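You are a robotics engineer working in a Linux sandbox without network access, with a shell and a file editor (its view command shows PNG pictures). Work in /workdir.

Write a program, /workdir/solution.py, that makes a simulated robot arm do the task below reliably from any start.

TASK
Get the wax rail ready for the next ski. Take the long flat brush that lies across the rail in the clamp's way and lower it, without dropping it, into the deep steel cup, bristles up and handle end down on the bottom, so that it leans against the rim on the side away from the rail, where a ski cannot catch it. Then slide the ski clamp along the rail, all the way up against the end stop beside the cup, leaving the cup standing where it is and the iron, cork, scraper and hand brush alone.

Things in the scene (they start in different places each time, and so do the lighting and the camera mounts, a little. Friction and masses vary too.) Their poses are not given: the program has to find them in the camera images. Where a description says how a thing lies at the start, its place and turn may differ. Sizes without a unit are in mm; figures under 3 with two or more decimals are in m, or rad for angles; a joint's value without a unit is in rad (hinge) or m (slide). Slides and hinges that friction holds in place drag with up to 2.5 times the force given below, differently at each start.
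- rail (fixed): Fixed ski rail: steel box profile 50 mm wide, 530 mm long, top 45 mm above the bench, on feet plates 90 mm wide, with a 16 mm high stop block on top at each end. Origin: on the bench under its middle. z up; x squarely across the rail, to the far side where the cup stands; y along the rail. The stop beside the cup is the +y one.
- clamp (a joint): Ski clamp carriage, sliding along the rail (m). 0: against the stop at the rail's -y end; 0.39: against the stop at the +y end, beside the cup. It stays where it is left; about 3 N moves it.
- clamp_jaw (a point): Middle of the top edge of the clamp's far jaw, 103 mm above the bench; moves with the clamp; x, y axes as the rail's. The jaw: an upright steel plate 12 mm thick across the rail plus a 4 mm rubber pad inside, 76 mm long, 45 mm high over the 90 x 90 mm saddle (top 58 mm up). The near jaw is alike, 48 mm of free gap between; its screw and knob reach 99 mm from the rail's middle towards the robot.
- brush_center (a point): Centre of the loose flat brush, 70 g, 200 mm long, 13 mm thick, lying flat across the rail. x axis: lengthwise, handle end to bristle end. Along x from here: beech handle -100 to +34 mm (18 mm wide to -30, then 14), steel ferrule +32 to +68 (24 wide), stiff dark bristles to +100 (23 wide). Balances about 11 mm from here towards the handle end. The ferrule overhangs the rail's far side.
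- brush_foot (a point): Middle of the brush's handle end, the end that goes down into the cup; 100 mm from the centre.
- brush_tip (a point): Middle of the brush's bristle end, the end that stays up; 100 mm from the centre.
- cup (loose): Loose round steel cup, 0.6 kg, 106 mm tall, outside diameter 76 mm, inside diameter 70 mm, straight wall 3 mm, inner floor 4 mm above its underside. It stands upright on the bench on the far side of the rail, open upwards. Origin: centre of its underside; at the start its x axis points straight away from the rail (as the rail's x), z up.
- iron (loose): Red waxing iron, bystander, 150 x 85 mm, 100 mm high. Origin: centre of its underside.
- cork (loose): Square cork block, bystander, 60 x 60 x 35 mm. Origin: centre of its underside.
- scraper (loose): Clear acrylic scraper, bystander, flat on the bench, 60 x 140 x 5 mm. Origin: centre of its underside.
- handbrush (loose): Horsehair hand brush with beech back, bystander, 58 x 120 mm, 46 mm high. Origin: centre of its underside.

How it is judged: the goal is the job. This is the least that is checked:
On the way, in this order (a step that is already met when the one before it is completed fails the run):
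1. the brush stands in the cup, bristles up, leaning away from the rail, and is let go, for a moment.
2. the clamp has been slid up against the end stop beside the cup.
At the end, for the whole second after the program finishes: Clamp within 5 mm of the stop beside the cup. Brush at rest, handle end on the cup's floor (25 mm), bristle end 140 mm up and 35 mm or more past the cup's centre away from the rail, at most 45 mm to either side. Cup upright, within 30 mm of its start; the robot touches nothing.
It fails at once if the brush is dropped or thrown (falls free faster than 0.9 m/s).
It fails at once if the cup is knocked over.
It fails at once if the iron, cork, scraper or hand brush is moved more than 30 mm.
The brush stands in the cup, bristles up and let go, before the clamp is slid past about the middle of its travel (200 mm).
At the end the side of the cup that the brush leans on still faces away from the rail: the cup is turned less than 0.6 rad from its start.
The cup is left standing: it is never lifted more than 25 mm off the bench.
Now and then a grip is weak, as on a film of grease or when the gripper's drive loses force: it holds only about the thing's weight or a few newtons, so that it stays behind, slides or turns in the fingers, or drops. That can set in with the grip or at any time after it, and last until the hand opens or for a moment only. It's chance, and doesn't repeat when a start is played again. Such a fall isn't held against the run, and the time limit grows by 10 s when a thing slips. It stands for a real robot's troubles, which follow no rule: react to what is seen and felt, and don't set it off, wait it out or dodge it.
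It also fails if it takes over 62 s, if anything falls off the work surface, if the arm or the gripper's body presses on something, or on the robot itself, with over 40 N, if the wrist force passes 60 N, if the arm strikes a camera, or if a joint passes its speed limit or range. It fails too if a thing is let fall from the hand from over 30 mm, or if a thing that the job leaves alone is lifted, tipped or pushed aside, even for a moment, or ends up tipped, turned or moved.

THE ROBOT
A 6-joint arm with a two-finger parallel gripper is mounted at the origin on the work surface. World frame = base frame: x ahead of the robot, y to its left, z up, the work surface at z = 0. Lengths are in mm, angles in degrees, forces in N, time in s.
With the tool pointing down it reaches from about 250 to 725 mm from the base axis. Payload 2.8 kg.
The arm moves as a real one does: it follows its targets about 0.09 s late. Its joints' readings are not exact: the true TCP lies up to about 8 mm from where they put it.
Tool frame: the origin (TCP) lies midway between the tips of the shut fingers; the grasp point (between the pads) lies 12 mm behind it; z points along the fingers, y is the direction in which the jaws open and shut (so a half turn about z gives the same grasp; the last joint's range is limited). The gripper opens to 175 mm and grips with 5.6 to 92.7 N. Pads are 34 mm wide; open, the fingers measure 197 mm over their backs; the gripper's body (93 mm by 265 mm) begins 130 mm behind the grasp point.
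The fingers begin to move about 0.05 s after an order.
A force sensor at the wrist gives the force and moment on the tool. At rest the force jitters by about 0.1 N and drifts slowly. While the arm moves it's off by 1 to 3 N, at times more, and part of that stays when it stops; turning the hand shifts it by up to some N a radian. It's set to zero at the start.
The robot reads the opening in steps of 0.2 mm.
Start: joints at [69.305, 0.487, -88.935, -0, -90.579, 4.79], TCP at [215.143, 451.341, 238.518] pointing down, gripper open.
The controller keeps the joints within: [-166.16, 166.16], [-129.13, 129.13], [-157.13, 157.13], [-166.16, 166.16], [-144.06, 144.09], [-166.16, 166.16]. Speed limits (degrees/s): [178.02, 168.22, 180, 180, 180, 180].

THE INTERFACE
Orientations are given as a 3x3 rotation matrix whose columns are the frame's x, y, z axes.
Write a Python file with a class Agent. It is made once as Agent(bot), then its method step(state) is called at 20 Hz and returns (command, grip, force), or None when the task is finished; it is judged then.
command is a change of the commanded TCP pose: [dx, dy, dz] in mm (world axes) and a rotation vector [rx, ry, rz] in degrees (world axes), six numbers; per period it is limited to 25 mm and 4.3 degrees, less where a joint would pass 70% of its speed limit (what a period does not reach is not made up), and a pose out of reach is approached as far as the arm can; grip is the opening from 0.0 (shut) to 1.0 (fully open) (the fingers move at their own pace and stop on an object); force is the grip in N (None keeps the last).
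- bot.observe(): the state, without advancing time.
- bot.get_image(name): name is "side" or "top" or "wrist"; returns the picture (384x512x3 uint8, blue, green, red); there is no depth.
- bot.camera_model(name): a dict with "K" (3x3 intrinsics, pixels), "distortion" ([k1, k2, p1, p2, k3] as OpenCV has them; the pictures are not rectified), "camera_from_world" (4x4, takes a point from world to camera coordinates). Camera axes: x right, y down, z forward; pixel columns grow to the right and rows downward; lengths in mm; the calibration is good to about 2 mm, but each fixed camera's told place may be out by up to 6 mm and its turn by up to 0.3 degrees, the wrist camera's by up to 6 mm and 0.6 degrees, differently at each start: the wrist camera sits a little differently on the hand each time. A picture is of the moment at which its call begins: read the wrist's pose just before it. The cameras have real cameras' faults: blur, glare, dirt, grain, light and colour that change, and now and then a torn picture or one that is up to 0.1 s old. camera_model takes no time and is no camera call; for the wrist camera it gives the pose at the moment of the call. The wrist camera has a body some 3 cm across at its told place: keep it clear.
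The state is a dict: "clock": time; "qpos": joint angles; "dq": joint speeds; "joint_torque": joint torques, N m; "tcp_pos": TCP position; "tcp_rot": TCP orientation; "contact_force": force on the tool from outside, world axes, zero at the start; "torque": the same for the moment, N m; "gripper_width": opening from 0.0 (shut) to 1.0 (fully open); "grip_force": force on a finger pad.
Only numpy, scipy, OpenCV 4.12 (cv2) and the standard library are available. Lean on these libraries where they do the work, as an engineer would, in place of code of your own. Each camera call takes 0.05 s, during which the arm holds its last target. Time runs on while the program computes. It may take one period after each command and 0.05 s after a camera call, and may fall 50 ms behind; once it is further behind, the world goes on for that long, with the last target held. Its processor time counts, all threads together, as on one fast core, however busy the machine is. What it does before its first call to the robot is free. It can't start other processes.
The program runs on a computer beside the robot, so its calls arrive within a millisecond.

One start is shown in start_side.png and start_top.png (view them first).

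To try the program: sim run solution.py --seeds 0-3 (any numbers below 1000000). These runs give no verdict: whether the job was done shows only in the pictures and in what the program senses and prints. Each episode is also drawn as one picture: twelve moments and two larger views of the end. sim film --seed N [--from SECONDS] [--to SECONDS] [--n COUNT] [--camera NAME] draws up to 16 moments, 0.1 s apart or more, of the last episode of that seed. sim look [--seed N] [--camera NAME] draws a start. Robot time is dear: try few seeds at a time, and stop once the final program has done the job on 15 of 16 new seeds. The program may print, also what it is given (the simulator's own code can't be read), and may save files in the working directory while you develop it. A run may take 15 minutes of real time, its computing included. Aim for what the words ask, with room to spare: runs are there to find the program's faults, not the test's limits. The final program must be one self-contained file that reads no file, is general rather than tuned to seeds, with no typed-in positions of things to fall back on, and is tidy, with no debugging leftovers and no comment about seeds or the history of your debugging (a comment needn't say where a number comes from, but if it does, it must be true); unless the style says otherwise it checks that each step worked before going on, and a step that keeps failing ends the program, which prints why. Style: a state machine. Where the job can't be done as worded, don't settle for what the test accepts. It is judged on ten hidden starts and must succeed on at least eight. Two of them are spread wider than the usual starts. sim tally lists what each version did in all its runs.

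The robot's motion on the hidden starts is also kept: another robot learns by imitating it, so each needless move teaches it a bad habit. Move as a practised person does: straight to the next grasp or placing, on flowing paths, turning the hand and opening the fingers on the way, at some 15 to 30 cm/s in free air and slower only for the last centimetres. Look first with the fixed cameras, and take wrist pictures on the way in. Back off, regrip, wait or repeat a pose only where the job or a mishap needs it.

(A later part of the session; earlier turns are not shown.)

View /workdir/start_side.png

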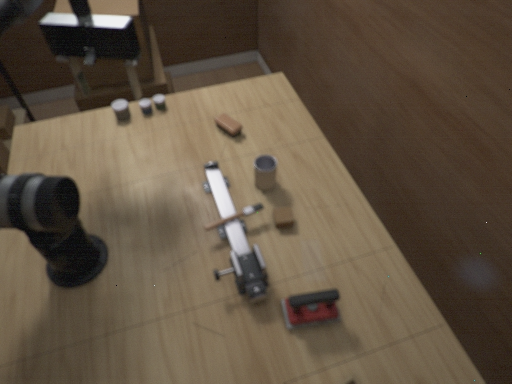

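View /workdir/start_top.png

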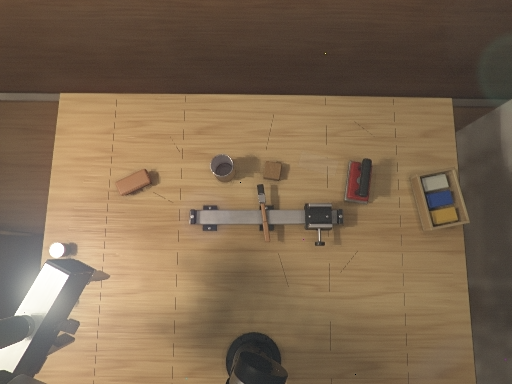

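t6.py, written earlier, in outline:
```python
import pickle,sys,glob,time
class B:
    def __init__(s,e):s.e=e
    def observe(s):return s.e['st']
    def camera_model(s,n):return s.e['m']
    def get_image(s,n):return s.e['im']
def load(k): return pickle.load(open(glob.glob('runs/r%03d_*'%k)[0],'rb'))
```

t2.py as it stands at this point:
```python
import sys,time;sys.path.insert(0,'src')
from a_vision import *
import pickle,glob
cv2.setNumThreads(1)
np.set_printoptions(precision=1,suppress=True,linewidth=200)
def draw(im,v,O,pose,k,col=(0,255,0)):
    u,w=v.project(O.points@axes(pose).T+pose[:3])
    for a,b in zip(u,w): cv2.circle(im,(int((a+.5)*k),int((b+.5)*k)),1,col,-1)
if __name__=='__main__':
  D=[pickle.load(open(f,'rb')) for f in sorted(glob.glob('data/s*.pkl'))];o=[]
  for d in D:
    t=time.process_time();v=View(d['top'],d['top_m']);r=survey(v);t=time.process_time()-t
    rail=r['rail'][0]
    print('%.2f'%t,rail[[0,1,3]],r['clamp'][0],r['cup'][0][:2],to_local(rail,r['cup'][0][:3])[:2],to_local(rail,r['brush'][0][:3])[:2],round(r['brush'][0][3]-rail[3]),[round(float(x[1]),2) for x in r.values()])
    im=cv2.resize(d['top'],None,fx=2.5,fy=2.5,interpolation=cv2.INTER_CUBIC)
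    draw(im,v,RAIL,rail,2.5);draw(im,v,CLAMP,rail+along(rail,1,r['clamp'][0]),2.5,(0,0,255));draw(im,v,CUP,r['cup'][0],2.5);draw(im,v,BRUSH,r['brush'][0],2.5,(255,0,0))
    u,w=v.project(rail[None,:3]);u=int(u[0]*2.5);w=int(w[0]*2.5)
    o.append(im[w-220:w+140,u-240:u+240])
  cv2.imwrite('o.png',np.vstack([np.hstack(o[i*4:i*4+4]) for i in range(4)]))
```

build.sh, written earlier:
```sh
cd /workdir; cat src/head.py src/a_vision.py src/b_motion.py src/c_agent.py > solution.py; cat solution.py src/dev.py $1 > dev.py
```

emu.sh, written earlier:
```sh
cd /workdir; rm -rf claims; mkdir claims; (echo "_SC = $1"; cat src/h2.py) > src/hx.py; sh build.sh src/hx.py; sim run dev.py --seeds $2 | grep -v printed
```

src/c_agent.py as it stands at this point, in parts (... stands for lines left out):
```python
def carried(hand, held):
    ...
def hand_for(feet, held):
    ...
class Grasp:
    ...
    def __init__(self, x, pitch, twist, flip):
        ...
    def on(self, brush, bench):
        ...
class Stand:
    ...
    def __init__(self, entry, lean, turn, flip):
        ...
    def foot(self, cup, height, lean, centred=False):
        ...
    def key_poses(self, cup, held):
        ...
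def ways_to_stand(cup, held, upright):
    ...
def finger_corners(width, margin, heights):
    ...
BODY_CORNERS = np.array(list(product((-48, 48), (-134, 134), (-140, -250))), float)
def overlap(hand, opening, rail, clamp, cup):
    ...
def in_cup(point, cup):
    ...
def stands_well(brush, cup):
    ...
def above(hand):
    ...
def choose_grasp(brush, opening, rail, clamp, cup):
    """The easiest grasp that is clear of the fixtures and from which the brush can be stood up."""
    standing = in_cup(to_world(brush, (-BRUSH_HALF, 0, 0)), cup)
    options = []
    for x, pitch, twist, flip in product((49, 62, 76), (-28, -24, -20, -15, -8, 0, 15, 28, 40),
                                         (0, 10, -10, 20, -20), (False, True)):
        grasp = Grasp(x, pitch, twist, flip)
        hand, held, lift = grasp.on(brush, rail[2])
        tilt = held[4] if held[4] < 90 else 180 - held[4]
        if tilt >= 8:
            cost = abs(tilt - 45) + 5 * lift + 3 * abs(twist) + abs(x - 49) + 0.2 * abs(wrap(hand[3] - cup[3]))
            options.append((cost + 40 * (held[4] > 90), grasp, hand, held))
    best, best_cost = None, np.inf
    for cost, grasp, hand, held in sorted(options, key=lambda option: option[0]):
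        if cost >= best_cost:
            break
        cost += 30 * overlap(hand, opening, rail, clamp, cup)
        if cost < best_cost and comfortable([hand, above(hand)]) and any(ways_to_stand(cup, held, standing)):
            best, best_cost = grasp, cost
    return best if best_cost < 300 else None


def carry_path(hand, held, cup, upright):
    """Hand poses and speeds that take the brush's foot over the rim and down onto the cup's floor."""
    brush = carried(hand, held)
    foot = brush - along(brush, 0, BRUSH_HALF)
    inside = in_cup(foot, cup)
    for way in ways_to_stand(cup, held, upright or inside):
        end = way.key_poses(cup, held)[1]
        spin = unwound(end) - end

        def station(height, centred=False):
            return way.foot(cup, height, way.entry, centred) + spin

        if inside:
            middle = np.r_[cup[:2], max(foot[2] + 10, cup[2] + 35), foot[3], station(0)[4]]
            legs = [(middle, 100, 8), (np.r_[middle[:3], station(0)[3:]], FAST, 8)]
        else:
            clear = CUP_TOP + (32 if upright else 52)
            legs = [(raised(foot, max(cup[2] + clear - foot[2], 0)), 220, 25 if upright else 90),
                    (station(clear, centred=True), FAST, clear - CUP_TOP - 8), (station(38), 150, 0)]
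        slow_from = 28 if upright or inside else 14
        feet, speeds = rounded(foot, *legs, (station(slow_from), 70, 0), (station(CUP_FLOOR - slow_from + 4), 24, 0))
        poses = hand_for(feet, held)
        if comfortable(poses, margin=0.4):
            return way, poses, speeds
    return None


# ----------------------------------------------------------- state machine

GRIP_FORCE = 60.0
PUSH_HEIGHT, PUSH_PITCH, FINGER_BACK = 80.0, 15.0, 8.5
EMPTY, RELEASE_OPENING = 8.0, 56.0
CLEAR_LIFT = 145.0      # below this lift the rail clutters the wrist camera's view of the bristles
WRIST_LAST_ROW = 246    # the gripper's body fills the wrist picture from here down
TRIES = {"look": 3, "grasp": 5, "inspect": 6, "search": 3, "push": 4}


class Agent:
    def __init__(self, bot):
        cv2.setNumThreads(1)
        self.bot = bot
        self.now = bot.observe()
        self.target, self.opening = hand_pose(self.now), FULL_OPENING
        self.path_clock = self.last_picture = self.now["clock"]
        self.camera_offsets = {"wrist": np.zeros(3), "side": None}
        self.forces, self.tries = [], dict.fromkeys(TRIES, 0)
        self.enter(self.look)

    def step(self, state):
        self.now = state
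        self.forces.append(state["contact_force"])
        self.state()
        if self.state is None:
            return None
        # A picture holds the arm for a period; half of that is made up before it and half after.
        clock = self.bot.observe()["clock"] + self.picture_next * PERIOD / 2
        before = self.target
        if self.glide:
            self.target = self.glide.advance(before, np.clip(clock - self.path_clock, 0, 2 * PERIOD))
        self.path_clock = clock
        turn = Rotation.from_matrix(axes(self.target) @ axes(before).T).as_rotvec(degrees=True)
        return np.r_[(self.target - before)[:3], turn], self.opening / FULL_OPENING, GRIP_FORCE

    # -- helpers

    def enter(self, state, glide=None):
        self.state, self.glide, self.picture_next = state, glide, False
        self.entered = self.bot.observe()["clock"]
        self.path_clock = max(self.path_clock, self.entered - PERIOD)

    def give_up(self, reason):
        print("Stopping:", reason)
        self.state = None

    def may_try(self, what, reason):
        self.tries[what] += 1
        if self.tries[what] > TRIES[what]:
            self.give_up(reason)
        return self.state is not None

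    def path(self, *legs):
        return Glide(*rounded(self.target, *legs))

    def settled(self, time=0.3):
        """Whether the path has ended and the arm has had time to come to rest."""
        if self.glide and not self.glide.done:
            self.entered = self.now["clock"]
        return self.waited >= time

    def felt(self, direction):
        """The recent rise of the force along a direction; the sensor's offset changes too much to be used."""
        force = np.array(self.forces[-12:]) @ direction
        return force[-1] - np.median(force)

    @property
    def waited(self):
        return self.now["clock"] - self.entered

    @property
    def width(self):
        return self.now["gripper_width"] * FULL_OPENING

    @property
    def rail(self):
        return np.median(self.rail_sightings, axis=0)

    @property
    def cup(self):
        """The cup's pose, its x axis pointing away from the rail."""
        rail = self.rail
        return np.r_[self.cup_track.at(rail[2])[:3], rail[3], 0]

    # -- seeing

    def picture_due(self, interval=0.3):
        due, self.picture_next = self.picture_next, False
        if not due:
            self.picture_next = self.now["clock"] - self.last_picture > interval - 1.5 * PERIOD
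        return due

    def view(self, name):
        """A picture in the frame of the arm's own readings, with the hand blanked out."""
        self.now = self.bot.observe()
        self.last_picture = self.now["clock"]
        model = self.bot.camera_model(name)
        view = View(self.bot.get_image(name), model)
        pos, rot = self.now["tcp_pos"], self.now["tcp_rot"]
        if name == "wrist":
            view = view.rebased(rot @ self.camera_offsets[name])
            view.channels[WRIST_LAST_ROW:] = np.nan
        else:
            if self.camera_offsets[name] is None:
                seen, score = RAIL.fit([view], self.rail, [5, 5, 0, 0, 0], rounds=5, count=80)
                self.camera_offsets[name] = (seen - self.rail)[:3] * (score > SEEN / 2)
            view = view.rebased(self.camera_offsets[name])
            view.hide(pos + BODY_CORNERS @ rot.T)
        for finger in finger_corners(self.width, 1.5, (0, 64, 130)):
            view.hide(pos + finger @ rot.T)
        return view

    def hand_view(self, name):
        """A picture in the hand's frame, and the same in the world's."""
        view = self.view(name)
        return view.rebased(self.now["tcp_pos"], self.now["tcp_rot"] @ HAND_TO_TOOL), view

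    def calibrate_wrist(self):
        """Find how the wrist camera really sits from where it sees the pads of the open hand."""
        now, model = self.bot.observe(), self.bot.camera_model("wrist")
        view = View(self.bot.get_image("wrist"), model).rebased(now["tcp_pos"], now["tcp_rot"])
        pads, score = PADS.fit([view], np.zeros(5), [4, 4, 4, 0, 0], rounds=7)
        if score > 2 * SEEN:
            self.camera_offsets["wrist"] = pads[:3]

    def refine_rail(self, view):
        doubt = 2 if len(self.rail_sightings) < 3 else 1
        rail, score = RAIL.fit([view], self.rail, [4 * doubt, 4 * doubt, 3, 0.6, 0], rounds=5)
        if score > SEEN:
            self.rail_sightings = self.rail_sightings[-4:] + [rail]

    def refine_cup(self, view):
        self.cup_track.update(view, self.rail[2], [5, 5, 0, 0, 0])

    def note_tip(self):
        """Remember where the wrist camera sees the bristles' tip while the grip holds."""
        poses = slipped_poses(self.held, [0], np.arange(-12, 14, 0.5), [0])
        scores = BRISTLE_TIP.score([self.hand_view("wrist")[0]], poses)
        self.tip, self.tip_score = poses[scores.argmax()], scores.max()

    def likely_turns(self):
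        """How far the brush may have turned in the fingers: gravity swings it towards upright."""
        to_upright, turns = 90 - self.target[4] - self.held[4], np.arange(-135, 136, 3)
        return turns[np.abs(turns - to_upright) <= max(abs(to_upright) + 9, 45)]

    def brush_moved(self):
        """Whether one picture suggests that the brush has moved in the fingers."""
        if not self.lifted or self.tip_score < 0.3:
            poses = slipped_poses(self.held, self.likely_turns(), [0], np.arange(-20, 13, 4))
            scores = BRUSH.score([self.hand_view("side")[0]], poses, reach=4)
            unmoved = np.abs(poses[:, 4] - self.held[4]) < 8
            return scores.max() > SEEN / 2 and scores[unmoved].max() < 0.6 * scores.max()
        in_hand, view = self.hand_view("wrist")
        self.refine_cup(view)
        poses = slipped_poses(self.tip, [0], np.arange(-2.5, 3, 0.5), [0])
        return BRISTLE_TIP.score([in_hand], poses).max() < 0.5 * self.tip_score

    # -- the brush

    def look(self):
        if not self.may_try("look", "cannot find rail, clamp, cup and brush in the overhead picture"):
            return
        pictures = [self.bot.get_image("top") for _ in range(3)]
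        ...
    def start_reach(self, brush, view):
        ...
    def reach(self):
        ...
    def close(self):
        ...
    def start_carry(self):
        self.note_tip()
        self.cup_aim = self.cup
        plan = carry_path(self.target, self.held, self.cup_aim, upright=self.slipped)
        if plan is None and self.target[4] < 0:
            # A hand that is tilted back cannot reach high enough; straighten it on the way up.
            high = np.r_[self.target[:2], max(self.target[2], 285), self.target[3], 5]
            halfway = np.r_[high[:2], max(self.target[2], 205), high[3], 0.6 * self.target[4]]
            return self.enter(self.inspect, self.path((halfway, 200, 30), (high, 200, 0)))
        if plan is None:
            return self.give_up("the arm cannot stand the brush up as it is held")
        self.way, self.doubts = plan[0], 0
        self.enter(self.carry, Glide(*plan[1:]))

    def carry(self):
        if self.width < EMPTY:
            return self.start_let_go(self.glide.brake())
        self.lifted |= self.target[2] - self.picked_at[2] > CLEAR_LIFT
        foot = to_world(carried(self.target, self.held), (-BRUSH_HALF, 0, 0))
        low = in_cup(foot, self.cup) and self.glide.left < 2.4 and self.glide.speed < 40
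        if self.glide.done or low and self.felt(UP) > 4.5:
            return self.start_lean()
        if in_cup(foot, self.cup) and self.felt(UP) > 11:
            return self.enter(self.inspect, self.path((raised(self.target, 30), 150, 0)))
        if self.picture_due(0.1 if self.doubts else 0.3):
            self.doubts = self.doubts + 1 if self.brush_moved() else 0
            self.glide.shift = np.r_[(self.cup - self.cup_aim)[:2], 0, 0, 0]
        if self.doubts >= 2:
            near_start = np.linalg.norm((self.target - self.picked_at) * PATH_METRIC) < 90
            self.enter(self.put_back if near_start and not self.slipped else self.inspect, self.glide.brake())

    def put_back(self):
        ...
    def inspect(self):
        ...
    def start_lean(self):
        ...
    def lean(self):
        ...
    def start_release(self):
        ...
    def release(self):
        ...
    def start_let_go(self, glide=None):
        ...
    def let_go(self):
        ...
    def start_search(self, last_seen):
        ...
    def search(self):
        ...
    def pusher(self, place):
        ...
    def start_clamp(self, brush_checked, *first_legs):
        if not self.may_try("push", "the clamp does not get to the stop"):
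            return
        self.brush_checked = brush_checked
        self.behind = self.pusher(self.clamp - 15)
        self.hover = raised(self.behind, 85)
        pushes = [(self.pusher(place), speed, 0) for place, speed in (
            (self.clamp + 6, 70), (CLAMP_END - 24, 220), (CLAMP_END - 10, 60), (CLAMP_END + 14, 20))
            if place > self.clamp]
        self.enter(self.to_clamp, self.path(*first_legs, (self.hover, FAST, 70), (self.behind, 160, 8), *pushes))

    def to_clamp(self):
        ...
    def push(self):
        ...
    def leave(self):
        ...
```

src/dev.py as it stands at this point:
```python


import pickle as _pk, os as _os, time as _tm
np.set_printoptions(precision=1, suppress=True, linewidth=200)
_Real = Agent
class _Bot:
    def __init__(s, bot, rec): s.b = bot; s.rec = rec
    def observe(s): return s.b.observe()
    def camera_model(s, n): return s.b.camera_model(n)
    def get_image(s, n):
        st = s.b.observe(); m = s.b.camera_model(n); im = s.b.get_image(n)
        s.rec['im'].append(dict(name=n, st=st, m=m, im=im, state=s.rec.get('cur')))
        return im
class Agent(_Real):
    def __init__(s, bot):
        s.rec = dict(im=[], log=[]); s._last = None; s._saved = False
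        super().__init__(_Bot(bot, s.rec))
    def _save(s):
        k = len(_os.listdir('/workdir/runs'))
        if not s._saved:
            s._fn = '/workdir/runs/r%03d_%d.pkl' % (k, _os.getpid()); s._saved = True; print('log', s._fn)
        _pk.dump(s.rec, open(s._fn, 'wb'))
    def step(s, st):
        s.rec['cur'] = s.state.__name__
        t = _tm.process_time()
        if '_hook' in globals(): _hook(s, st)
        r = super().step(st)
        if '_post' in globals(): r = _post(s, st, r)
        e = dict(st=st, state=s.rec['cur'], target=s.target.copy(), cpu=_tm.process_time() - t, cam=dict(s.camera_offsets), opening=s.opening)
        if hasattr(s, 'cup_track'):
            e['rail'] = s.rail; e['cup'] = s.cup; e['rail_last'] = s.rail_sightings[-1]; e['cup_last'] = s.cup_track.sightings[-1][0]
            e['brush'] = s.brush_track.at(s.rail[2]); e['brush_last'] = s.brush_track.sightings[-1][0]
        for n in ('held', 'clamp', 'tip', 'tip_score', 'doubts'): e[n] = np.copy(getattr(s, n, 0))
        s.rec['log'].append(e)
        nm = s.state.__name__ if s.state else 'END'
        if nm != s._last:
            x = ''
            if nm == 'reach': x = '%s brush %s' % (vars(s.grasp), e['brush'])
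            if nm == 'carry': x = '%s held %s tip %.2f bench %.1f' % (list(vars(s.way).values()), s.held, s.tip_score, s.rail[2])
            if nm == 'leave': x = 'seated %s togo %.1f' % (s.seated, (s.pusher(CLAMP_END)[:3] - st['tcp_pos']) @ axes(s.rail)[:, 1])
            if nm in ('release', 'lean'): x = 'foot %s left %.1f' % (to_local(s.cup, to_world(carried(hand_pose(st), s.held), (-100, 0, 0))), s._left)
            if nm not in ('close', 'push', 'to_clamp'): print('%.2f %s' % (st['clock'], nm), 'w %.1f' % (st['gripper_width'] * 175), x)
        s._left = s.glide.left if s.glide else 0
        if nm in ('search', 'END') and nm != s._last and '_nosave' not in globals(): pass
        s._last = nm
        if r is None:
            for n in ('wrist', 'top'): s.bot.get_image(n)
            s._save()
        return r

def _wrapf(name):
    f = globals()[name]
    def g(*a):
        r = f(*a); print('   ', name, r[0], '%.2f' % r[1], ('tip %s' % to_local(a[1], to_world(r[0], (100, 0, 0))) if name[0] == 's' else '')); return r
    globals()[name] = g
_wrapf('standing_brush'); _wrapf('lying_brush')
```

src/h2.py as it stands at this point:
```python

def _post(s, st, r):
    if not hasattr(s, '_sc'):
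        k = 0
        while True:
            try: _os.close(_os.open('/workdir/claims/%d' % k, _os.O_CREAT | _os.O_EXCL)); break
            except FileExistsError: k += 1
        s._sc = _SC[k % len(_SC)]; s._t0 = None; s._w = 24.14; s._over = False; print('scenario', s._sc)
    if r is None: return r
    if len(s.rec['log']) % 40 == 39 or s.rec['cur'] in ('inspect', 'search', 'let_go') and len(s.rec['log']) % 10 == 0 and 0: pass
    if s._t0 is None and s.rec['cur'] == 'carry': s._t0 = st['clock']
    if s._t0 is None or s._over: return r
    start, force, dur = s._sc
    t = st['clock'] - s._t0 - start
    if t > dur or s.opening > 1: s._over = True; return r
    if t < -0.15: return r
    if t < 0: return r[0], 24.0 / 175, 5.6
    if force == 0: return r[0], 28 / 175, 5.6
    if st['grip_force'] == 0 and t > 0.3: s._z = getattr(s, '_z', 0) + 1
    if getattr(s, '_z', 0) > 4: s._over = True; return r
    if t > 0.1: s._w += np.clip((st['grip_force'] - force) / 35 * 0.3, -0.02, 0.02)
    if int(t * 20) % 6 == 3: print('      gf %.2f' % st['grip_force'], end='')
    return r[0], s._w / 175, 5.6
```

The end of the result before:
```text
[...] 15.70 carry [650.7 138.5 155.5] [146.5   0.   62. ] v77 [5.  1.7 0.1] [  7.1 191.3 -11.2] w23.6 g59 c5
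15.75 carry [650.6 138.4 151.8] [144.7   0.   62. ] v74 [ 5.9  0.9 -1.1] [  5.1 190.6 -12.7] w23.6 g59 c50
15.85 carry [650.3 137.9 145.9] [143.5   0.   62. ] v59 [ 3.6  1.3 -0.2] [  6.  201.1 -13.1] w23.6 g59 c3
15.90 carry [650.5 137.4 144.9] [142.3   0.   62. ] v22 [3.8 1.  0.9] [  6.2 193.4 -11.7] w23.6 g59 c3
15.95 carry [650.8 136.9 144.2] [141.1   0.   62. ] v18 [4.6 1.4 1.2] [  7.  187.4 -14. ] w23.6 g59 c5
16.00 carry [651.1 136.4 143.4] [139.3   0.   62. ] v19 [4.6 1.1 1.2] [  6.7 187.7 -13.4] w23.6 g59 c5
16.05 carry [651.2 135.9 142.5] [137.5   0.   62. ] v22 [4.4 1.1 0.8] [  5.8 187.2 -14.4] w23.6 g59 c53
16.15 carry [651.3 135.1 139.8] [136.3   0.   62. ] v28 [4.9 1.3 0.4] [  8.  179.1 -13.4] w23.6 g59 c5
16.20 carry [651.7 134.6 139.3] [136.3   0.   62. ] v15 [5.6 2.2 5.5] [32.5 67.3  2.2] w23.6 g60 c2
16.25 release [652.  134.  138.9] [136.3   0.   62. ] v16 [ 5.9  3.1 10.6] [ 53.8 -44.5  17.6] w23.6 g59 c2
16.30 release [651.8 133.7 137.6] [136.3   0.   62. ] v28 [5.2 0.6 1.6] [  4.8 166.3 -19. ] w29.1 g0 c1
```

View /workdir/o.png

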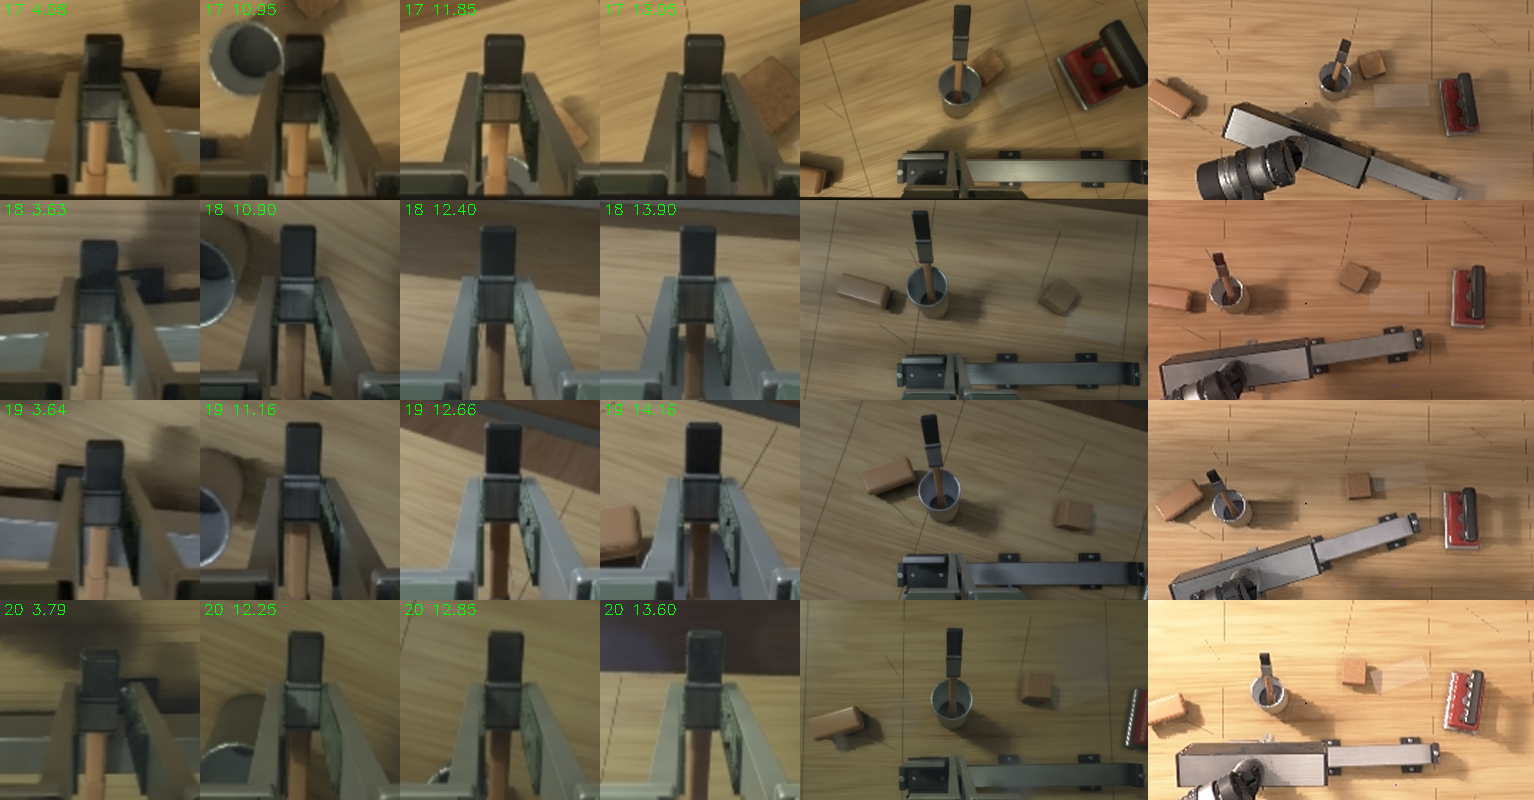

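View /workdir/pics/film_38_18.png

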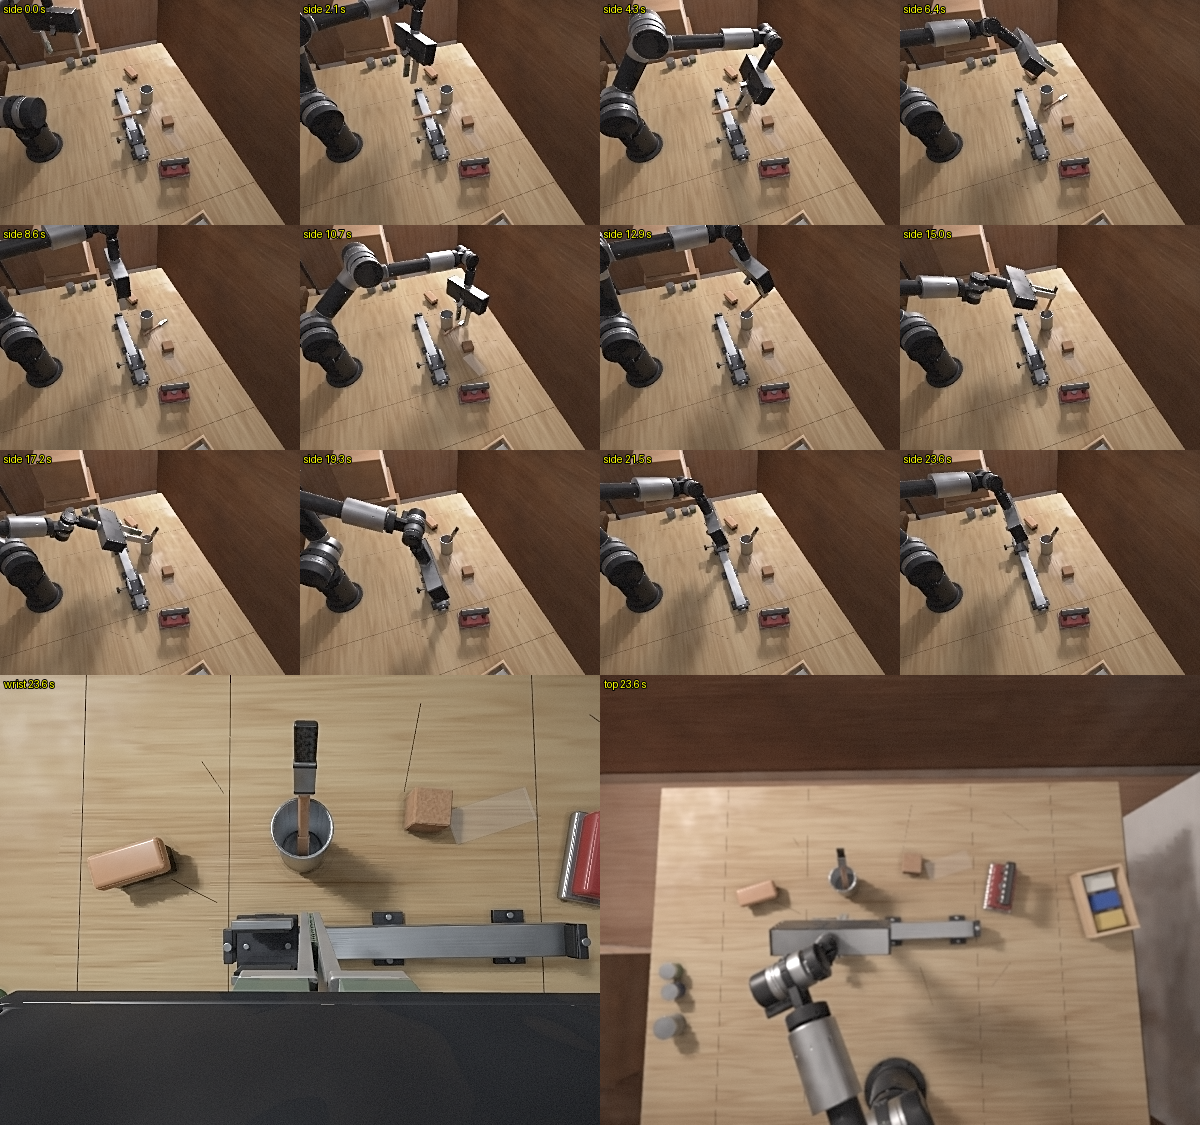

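```bash
cd /workdir; python3 - <<'E'
s=open('src/c_agent.py').read()
a=s.index("    def note_tip");b=s.index("    def likely_turns")
s=s[:a]+s[b:]
a=s.index("    def brush_moved");b=s.index("    # -- the brush")
s=s[:a]+'''    def handle_moved(self):
        """Whether the side camera sees the handle at another angle than it is held."""
        poses = slipped_poses(self.held, self.likely_turns(), [0], np.arange(-20, 13, 4))
        scores = BRUSH.score([self.hand_view("side")[0]], poses, reach=4)
        unmoved = np.abs(poses[:, 4] - self.held[4]) < 8
        return scores.max() > SEEN / 2 and scores[unmoved].max() < 0.6 * scores.max()

    def tip_moved(self):
        """Whether the wrist camera sees the bristles' tip out of its place; None if it sees no tip."""
        in_hand, view = self.hand_view("wrist")
        self.refine_cup(view)
        slides = np.arange(-8, 30, 0.5)
        scores = BRISTLE_TIP.score([in_hand], slipped_poses(self.held, [0], slides, [0]))
        expected, tolerance = (2.0, 5.5) if self.tip_slide is None else (self.tip_slide, 3.0)
        in_place = np.where(np.abs(slides - expected) <= tolerance, scores, 0)
        if in_place.max() < 0.55 * max(scores.max(), 0.5):
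            return True if scores.max() > 0.35 else None
        if self.tip_slide is None:
            self.tip_slide = slides[in_place.argmax()]
        return False

    def watch_brush(self):
        """Take one picture, with the camera that can tell best, and count the doubts in a row."""
        tip_in_view = self.lifted and self.held[4] < 50 and not self.tip_lost
        moved = self.tip_moved() if tip_in_view else self.handle_moved()
        self.tip_lost = moved is None
        self.doubts = self.doubts + 1 if moved or self.tip_lost else 0

'''+s[b:]
s=s.replace("        self.note_tip()\n","")
s=s.replace("self.way, self.doubts = plan[0], 0","self.way, self.doubts, self.tip_slide, self.tip_lost = plan[0], 0, None, False")
s=s.replace("            self.doubts = self.doubts + 1 if self.brush_moved() else 0\n","            self.watch_brush()\n")
s=s.replace("5 * lift +","0.4 * lift ** 2 +").replace("(CLAMP_END + 14, 20)","(CLAMP_END + 22, 20)")
s=s.replace("        self.way, self.doubts,","        self.last_picture = self.now[\"clock\"]\n        self.way, self.doubts,")
open('src/c_agent.py','w').write(s)
s=open('src/dev.py').read()
s=s.replace("tip %.2f bench %.1f' % (list(vars(s.way).values()), s.held, s.tip_score,","bench %.1f' % (list(vars(s.way).values()), s.held,").replace("'tip', 'tip_score', ","'tip_slide', ")
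open('src/dev.py','w').write(s)
E
sh build.sh; cat > t10.py <<'E'
from t6 import *
from t2 import draw
import sys
def mk(r,e):
    L=min(r['log'],key=lambda x:abs(x['st']['clock']-e['st']['clock']))
    a=Agent(B(e));a.camera_offsets=dict(r['log'][-1]['cam']);a.rail_sightings=[L['rail']];return a.view(e['name']),L
o=[]
for k in map(int,sys.argv[1:]):
    r=load(k);S=[e for e in r['im'] if e['state']=='search']
    for w,sd in zip(S[::2],S[1::2]):
        vw,L=mk(r,w);vs,_=mk(r,sd);t=time.time();p,s=lying_brush([vw,vs],L['rail'][2]);t=time.time()-t
        row=[]
        for e,v in((w,vw),(sd,vs)):
            I=cv2.resize(e['im'],None,fx=2.5,fy=2.5,interpolation=cv2.INTER_CUBIC);draw(I,v,BRUSH,p,2.5);u,x=v.project(p[None,:3]);row.append(cv2.getRectSubPix(I,(440,300),(float(u[0]*2.5),float(x[0]*2.5))))
        per=[round(float(BRUSH.score([v],p)[0]),2) for v in(vw,vs)]
        box=np.array(list(product((-105,105),(-16,16),(-9,9))))@axes(p).T+p[:3];vw.hide(box);vs.hide(box)
        p2,s2=lying_brush([vw,vs],L['rail'][2]);print(k,p,'%.2f'%s,per,'false',p2,'%.2f'%s2,[round(float(BRUSH.score([v],p2)[0]),2) for v in(vw,vs)],'%.1fs'%t);o.append(np.hstack(row))
while len(o)%2:o.append(o[0]*0)
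cv2.imwrite('o.png',np.vstack([np.hstack(o[i:i+2]) for i in range(0,len(o),2)]))
E
python3 t10.py 16 17 18 19 20
sed -i 's/s._w = 24.14/s._w = 24.11/; s/0.3, -0.02, 0.02)/0.3, -0.03, 0.01)/' src/h2.py
sh emu.sh "[(0,2.6,99),(0.9,2.4,0.6),(1.3,2.4,99),(0.7,2.6,99)]" 21-24
```

View /workdir/o.png

```text
16 [686.   58.5  92.8  11.1  63. ] 0.33 [0.46, 0.19] false [ 763.  -371.5   22.8    9.5   11. ] 0.14 [0.18, 0.11] 2.9s
17 [476.  -69.7  46.4 -10.8   0. ] 0.31 [0.37, 0.25] false [534.6  37.7   1.4  69.8   0. ] 0.17 [0.22, 0.11] 2.7s
18 [626.4 127.    3.1  26.6   0. ] 0.20 [0.31, 0.1] false [460.1 -40.8   3.1  92.1   0. ] 0.12 [0.14, 0.09] 2.7s
19 [604.3 132.6   3.3  19.9   0. ] 0.23 [0.3, 0.17] false [ 529.5 -387.8   22.4  -89.8  -11. ] 0.17 [0.3, 0.05] 2.8s
20 [663.7  98.9   4.7  25.2   0. ] 0.18 [0.31, 0.06] false [498.7  59.   48.5 -90.9 -26. ] 0.15 [0.27, 0.03] 2.8s
seed 21: ran (9.13 s, 0.78 s of it while the program computed)
  peaks (forces smoothed over 0.04 s; joint_speed as a share of its limit): {'wrist_N': 4.52, 'joint_speed': 0.35}
    scenario (0.7, 2.6, 99)
    0.00 reach w 174.9 {'x': 49, 'pitch': -28, 'twist': 0, 'flip': False} brush [511.5   6.5  51.5  -5.5   0. ]
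    3.93 carry w 23.8 [20, 20, 0, False] held [-43.2   0.  -17.1   0.   28. ] bench -2.3
          gf 0.00      gf 0.005.43 let_go w 3.0 
    5.68 search w 40.9 
        standing_brush [ 676.7   39.4   91.5 -139.5   61.8] 0.10 tip [-23.  -59.4 182. ]
        lying_brush [567.7 106.8  62.9  70.6 -36. ] 0.19 
    Stopping: the brush lies where the hand cannot take it
    7.08 END w 55.9 
    log /workdir/runs/r021_10248.pkl
seed 22: ran (23.1 s, 0.75 s of it while the program computed)
  peaks (forces smoothed over 0.04 s; joint_speed as a share of its limit): {'wrist_N': 15.51, 'joint_speed': 0.56}
    scenario (1.3, 2.4, 99)
    0.00 reach w 174.9 {'x': 49, 'pitch': -28, 'twist': 0, 'flip': False} brush [463.2 -83.2  51.5 -39.1   0. ]
    4.40 carry w 23.8 [20, 20, 0, False] held [-43.2   0.  -17.1   0.   28. ] bench -2.4
          gf 0.00      gf 0.006.60 let_go w 3.0 
    6.85 search w 40.9 
        standing_brush [622.1 -14.6 103.1 130.6  83.9] 0.05 tip [-36.7  14.  204.9]
        lying_brush [ 567.5 -166.6    4.1  -60.5    0. ] 0.32 
    8.50 reach w 55.9 {'x': 49, 'pitch': -15, 'twist': 0, 'flip': False} brush [ 567.5 -166.6    4.1  -60.5    0. ]
    12.05 carry w 23.6 [20, 20, 0, False] held [-46.1  -0.  -11.2   0.   15. ] bench -2.8
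    15.90 release w 23.6 foot [-18.    0.5   3.8] left 0.4
        standing_brush [661.  -42.8  91.  -24.   61.8] 0.41 tip [ 69.6   0.2 182. ]
    21.15 leave w 0.5 seated True togo 1.1
    21.70 END w 0.5 
    log /workdir/runs/r024_10250.pkl
seed 23: ran (19.97 s, 0.67 s of it while the program computed)
  peaks (forces smoothed over 0.04 s; joint_speed as a share of its limit): {'wrist_N': 15.65, 'joint_speed': 0.53}
    scenario (0, 2.6, 99)
    0.00 reach w 174.9 {'x': 49, 'pitch': -24, 'twist': 0, 'flip': False} brush [542.6  -9.6  51.5  10.8   0. ]
    3.90 carry w 23.8 [20, 20, 0, False] held [-44.8  -0.  -14.    0.   24. ] bench -1.2
          gf 0.004.75 let_go w 3.0 
    5.00 search w 40.9 
        standing_brush [ 657.2  123.3   99.  -137.8   73.8] 0.04 tip [-37.3 -40.3 199. ]
        lying_brush [535.2 -18.3  47.5  11.    0. ] 0.35 
    6.30 reach w 55.9 {'x': 49, 'pitch': -24, 'twist': 0, 'flip': False} brush [535.2 -18.3  47.5  11.    0. ]
    9.02 carry w 23.8 [20, 20, 0, False] held [-44.8   0.  -13.9   0.   24. ] bench -7.8
    12.62 release w 23.8 foot [-17.8   0.3   3.6] left 0.4
        standing_brush [703.  149.   92.6  -8.5  72.1] 0.32 tip [ 57.6  -6.1 195.6]
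    18.02 leave w 0.5 seated True togo -5.5
    18.57 END w 0.5 
    log /workdir/runs/r023_10246.pkl
seed 24: ran (15.51 s, 1.41 s of it while the program computed)
  peaks (forces smoothed over 0.04 s; joint_speed as a share of its limit): {'wrist_N': 47.3, 'joint_speed': 0.45}
    scenario (0.9, 2.4, 0.6)
    0.00 reach w 174.9 {'x': 49, 'pitch': -28, 'twist': 0, 'flip': False} brush [500.3  98.6  51.5  26.9   0. ]
    3.45 carry w 23.8 [20, 20, 0, False] held [-43.2   0.  -17.1   0.   28. ] bench -4.1
          gf 0.005.20 let_go w 3.0 
    5.45 search w 40.9 
        standing_brush [ 586.5  253.1  100.3 -165.5   83.5] 0.04 tip [-37.    2.6 204.2]
        lying_brush [ 582.8 -160.2   75.1   93.8   47. ] 0.14 
    7.05 reach w 55.9 {'x': 49, 'pitch': 0, 'twist': 0, 'flip': False} brush [ 582.8 -160.2   75.1   93.8   47. ]
    10.82 carry w 9.2 [20, 20, 0, False] held [-33.4  -0.  -23.8   0.   47. ] bench -6.8
    10.88 let_go w 3.9 
    11.12 search w 41.4 
        standing_brush [605.8 236.8  88.2 -81.2  62.3] 0.03 tip [-12.2 -70.6 182.4]
        lying_brush [597.  175.1   0.9  45.    0. ] 0.16 
    Stopping: the brush lies where the hand cannot take it
    13.38 END w 55.9 
    log /workdir/runs/r022_10247.pkl
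seed 21 drawn, picture: /workdir/pics/film_42_21.png
seed 22 drawn, picture: /workdir/pics/film_42_22.png
seed 23 drawn, picture: /workdir/pics/film_42_23.png
seed 24 drawn, picture: /workdir/pics/film_42_24.png
4 run
```

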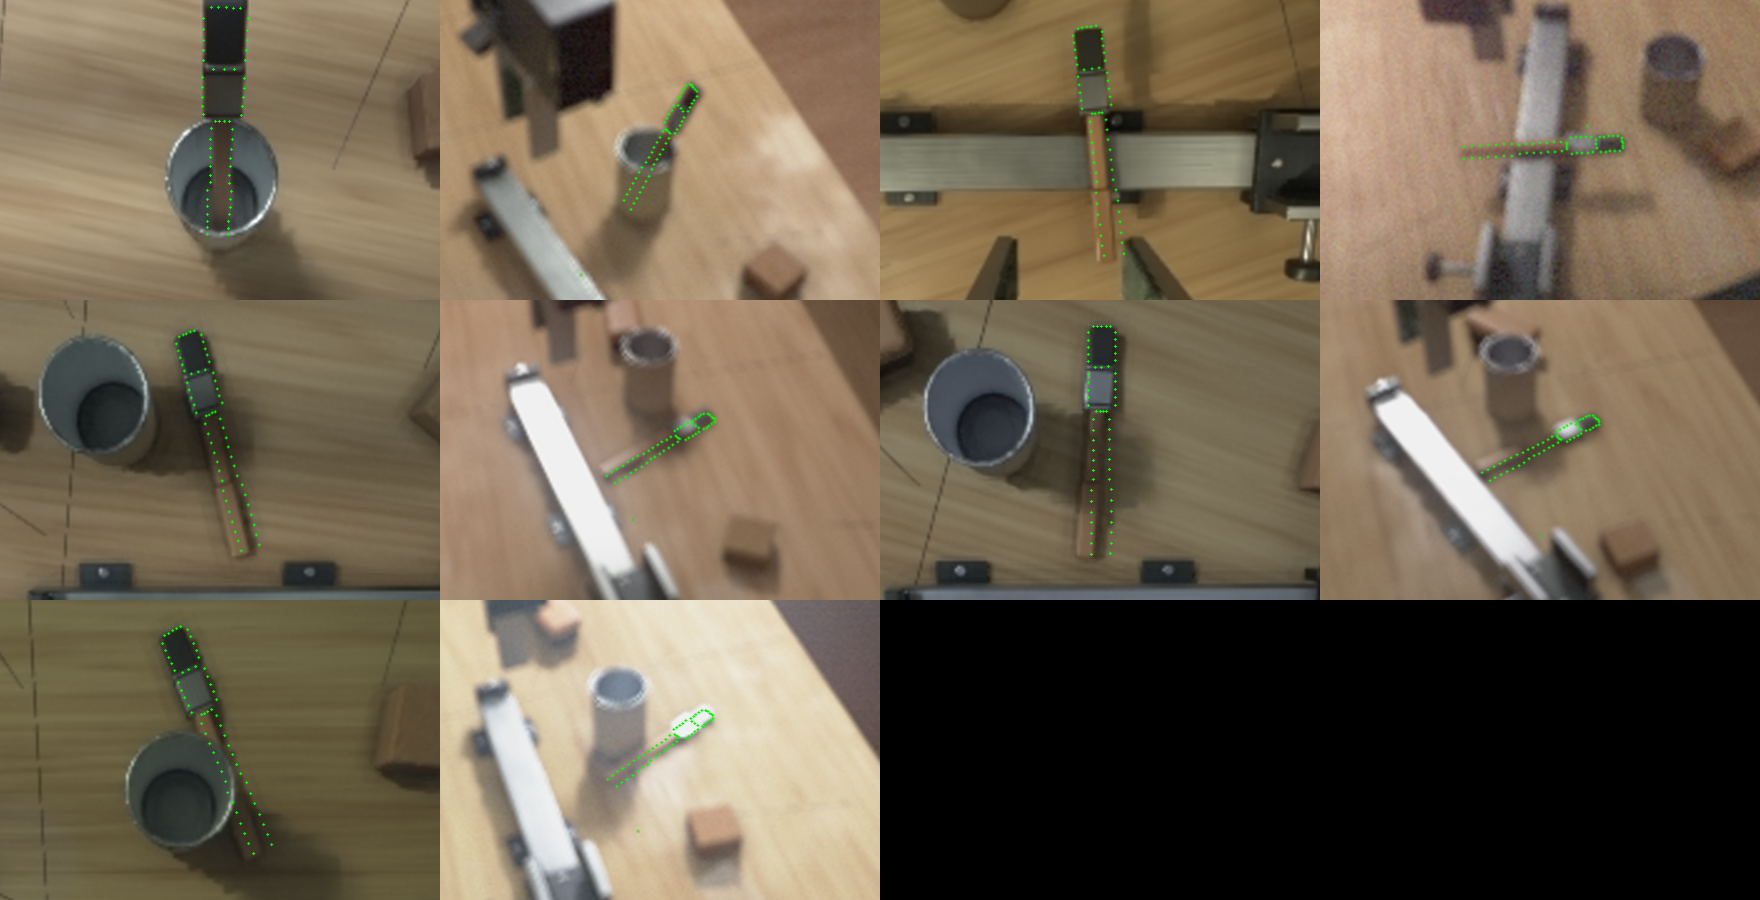

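```bash
cd /workdir; cat > t11.py <<'E'
from t6 import *
o=[]
for k in map(int,sys.argv[1:]):
    r=load(k);S=[e for e in r['im'] if e['state']=='search']
    for w,sd in zip(S[::2],S[1::2]):
        o.append(np.hstack([cv2.resize(w['im'][:260],None,fx=2,fy=2,interpolation=cv2.INTER_CUBIC),cv2.resize(sd['im'][70:330,120:420],None,fx=2,fy=2,interpolation=cv2.INTER_CUBIC)]))
cv2.imwrite('o.png',np.vstack(o))
E
python3 t11.py 21 22 24
```

View /workdir/o.png

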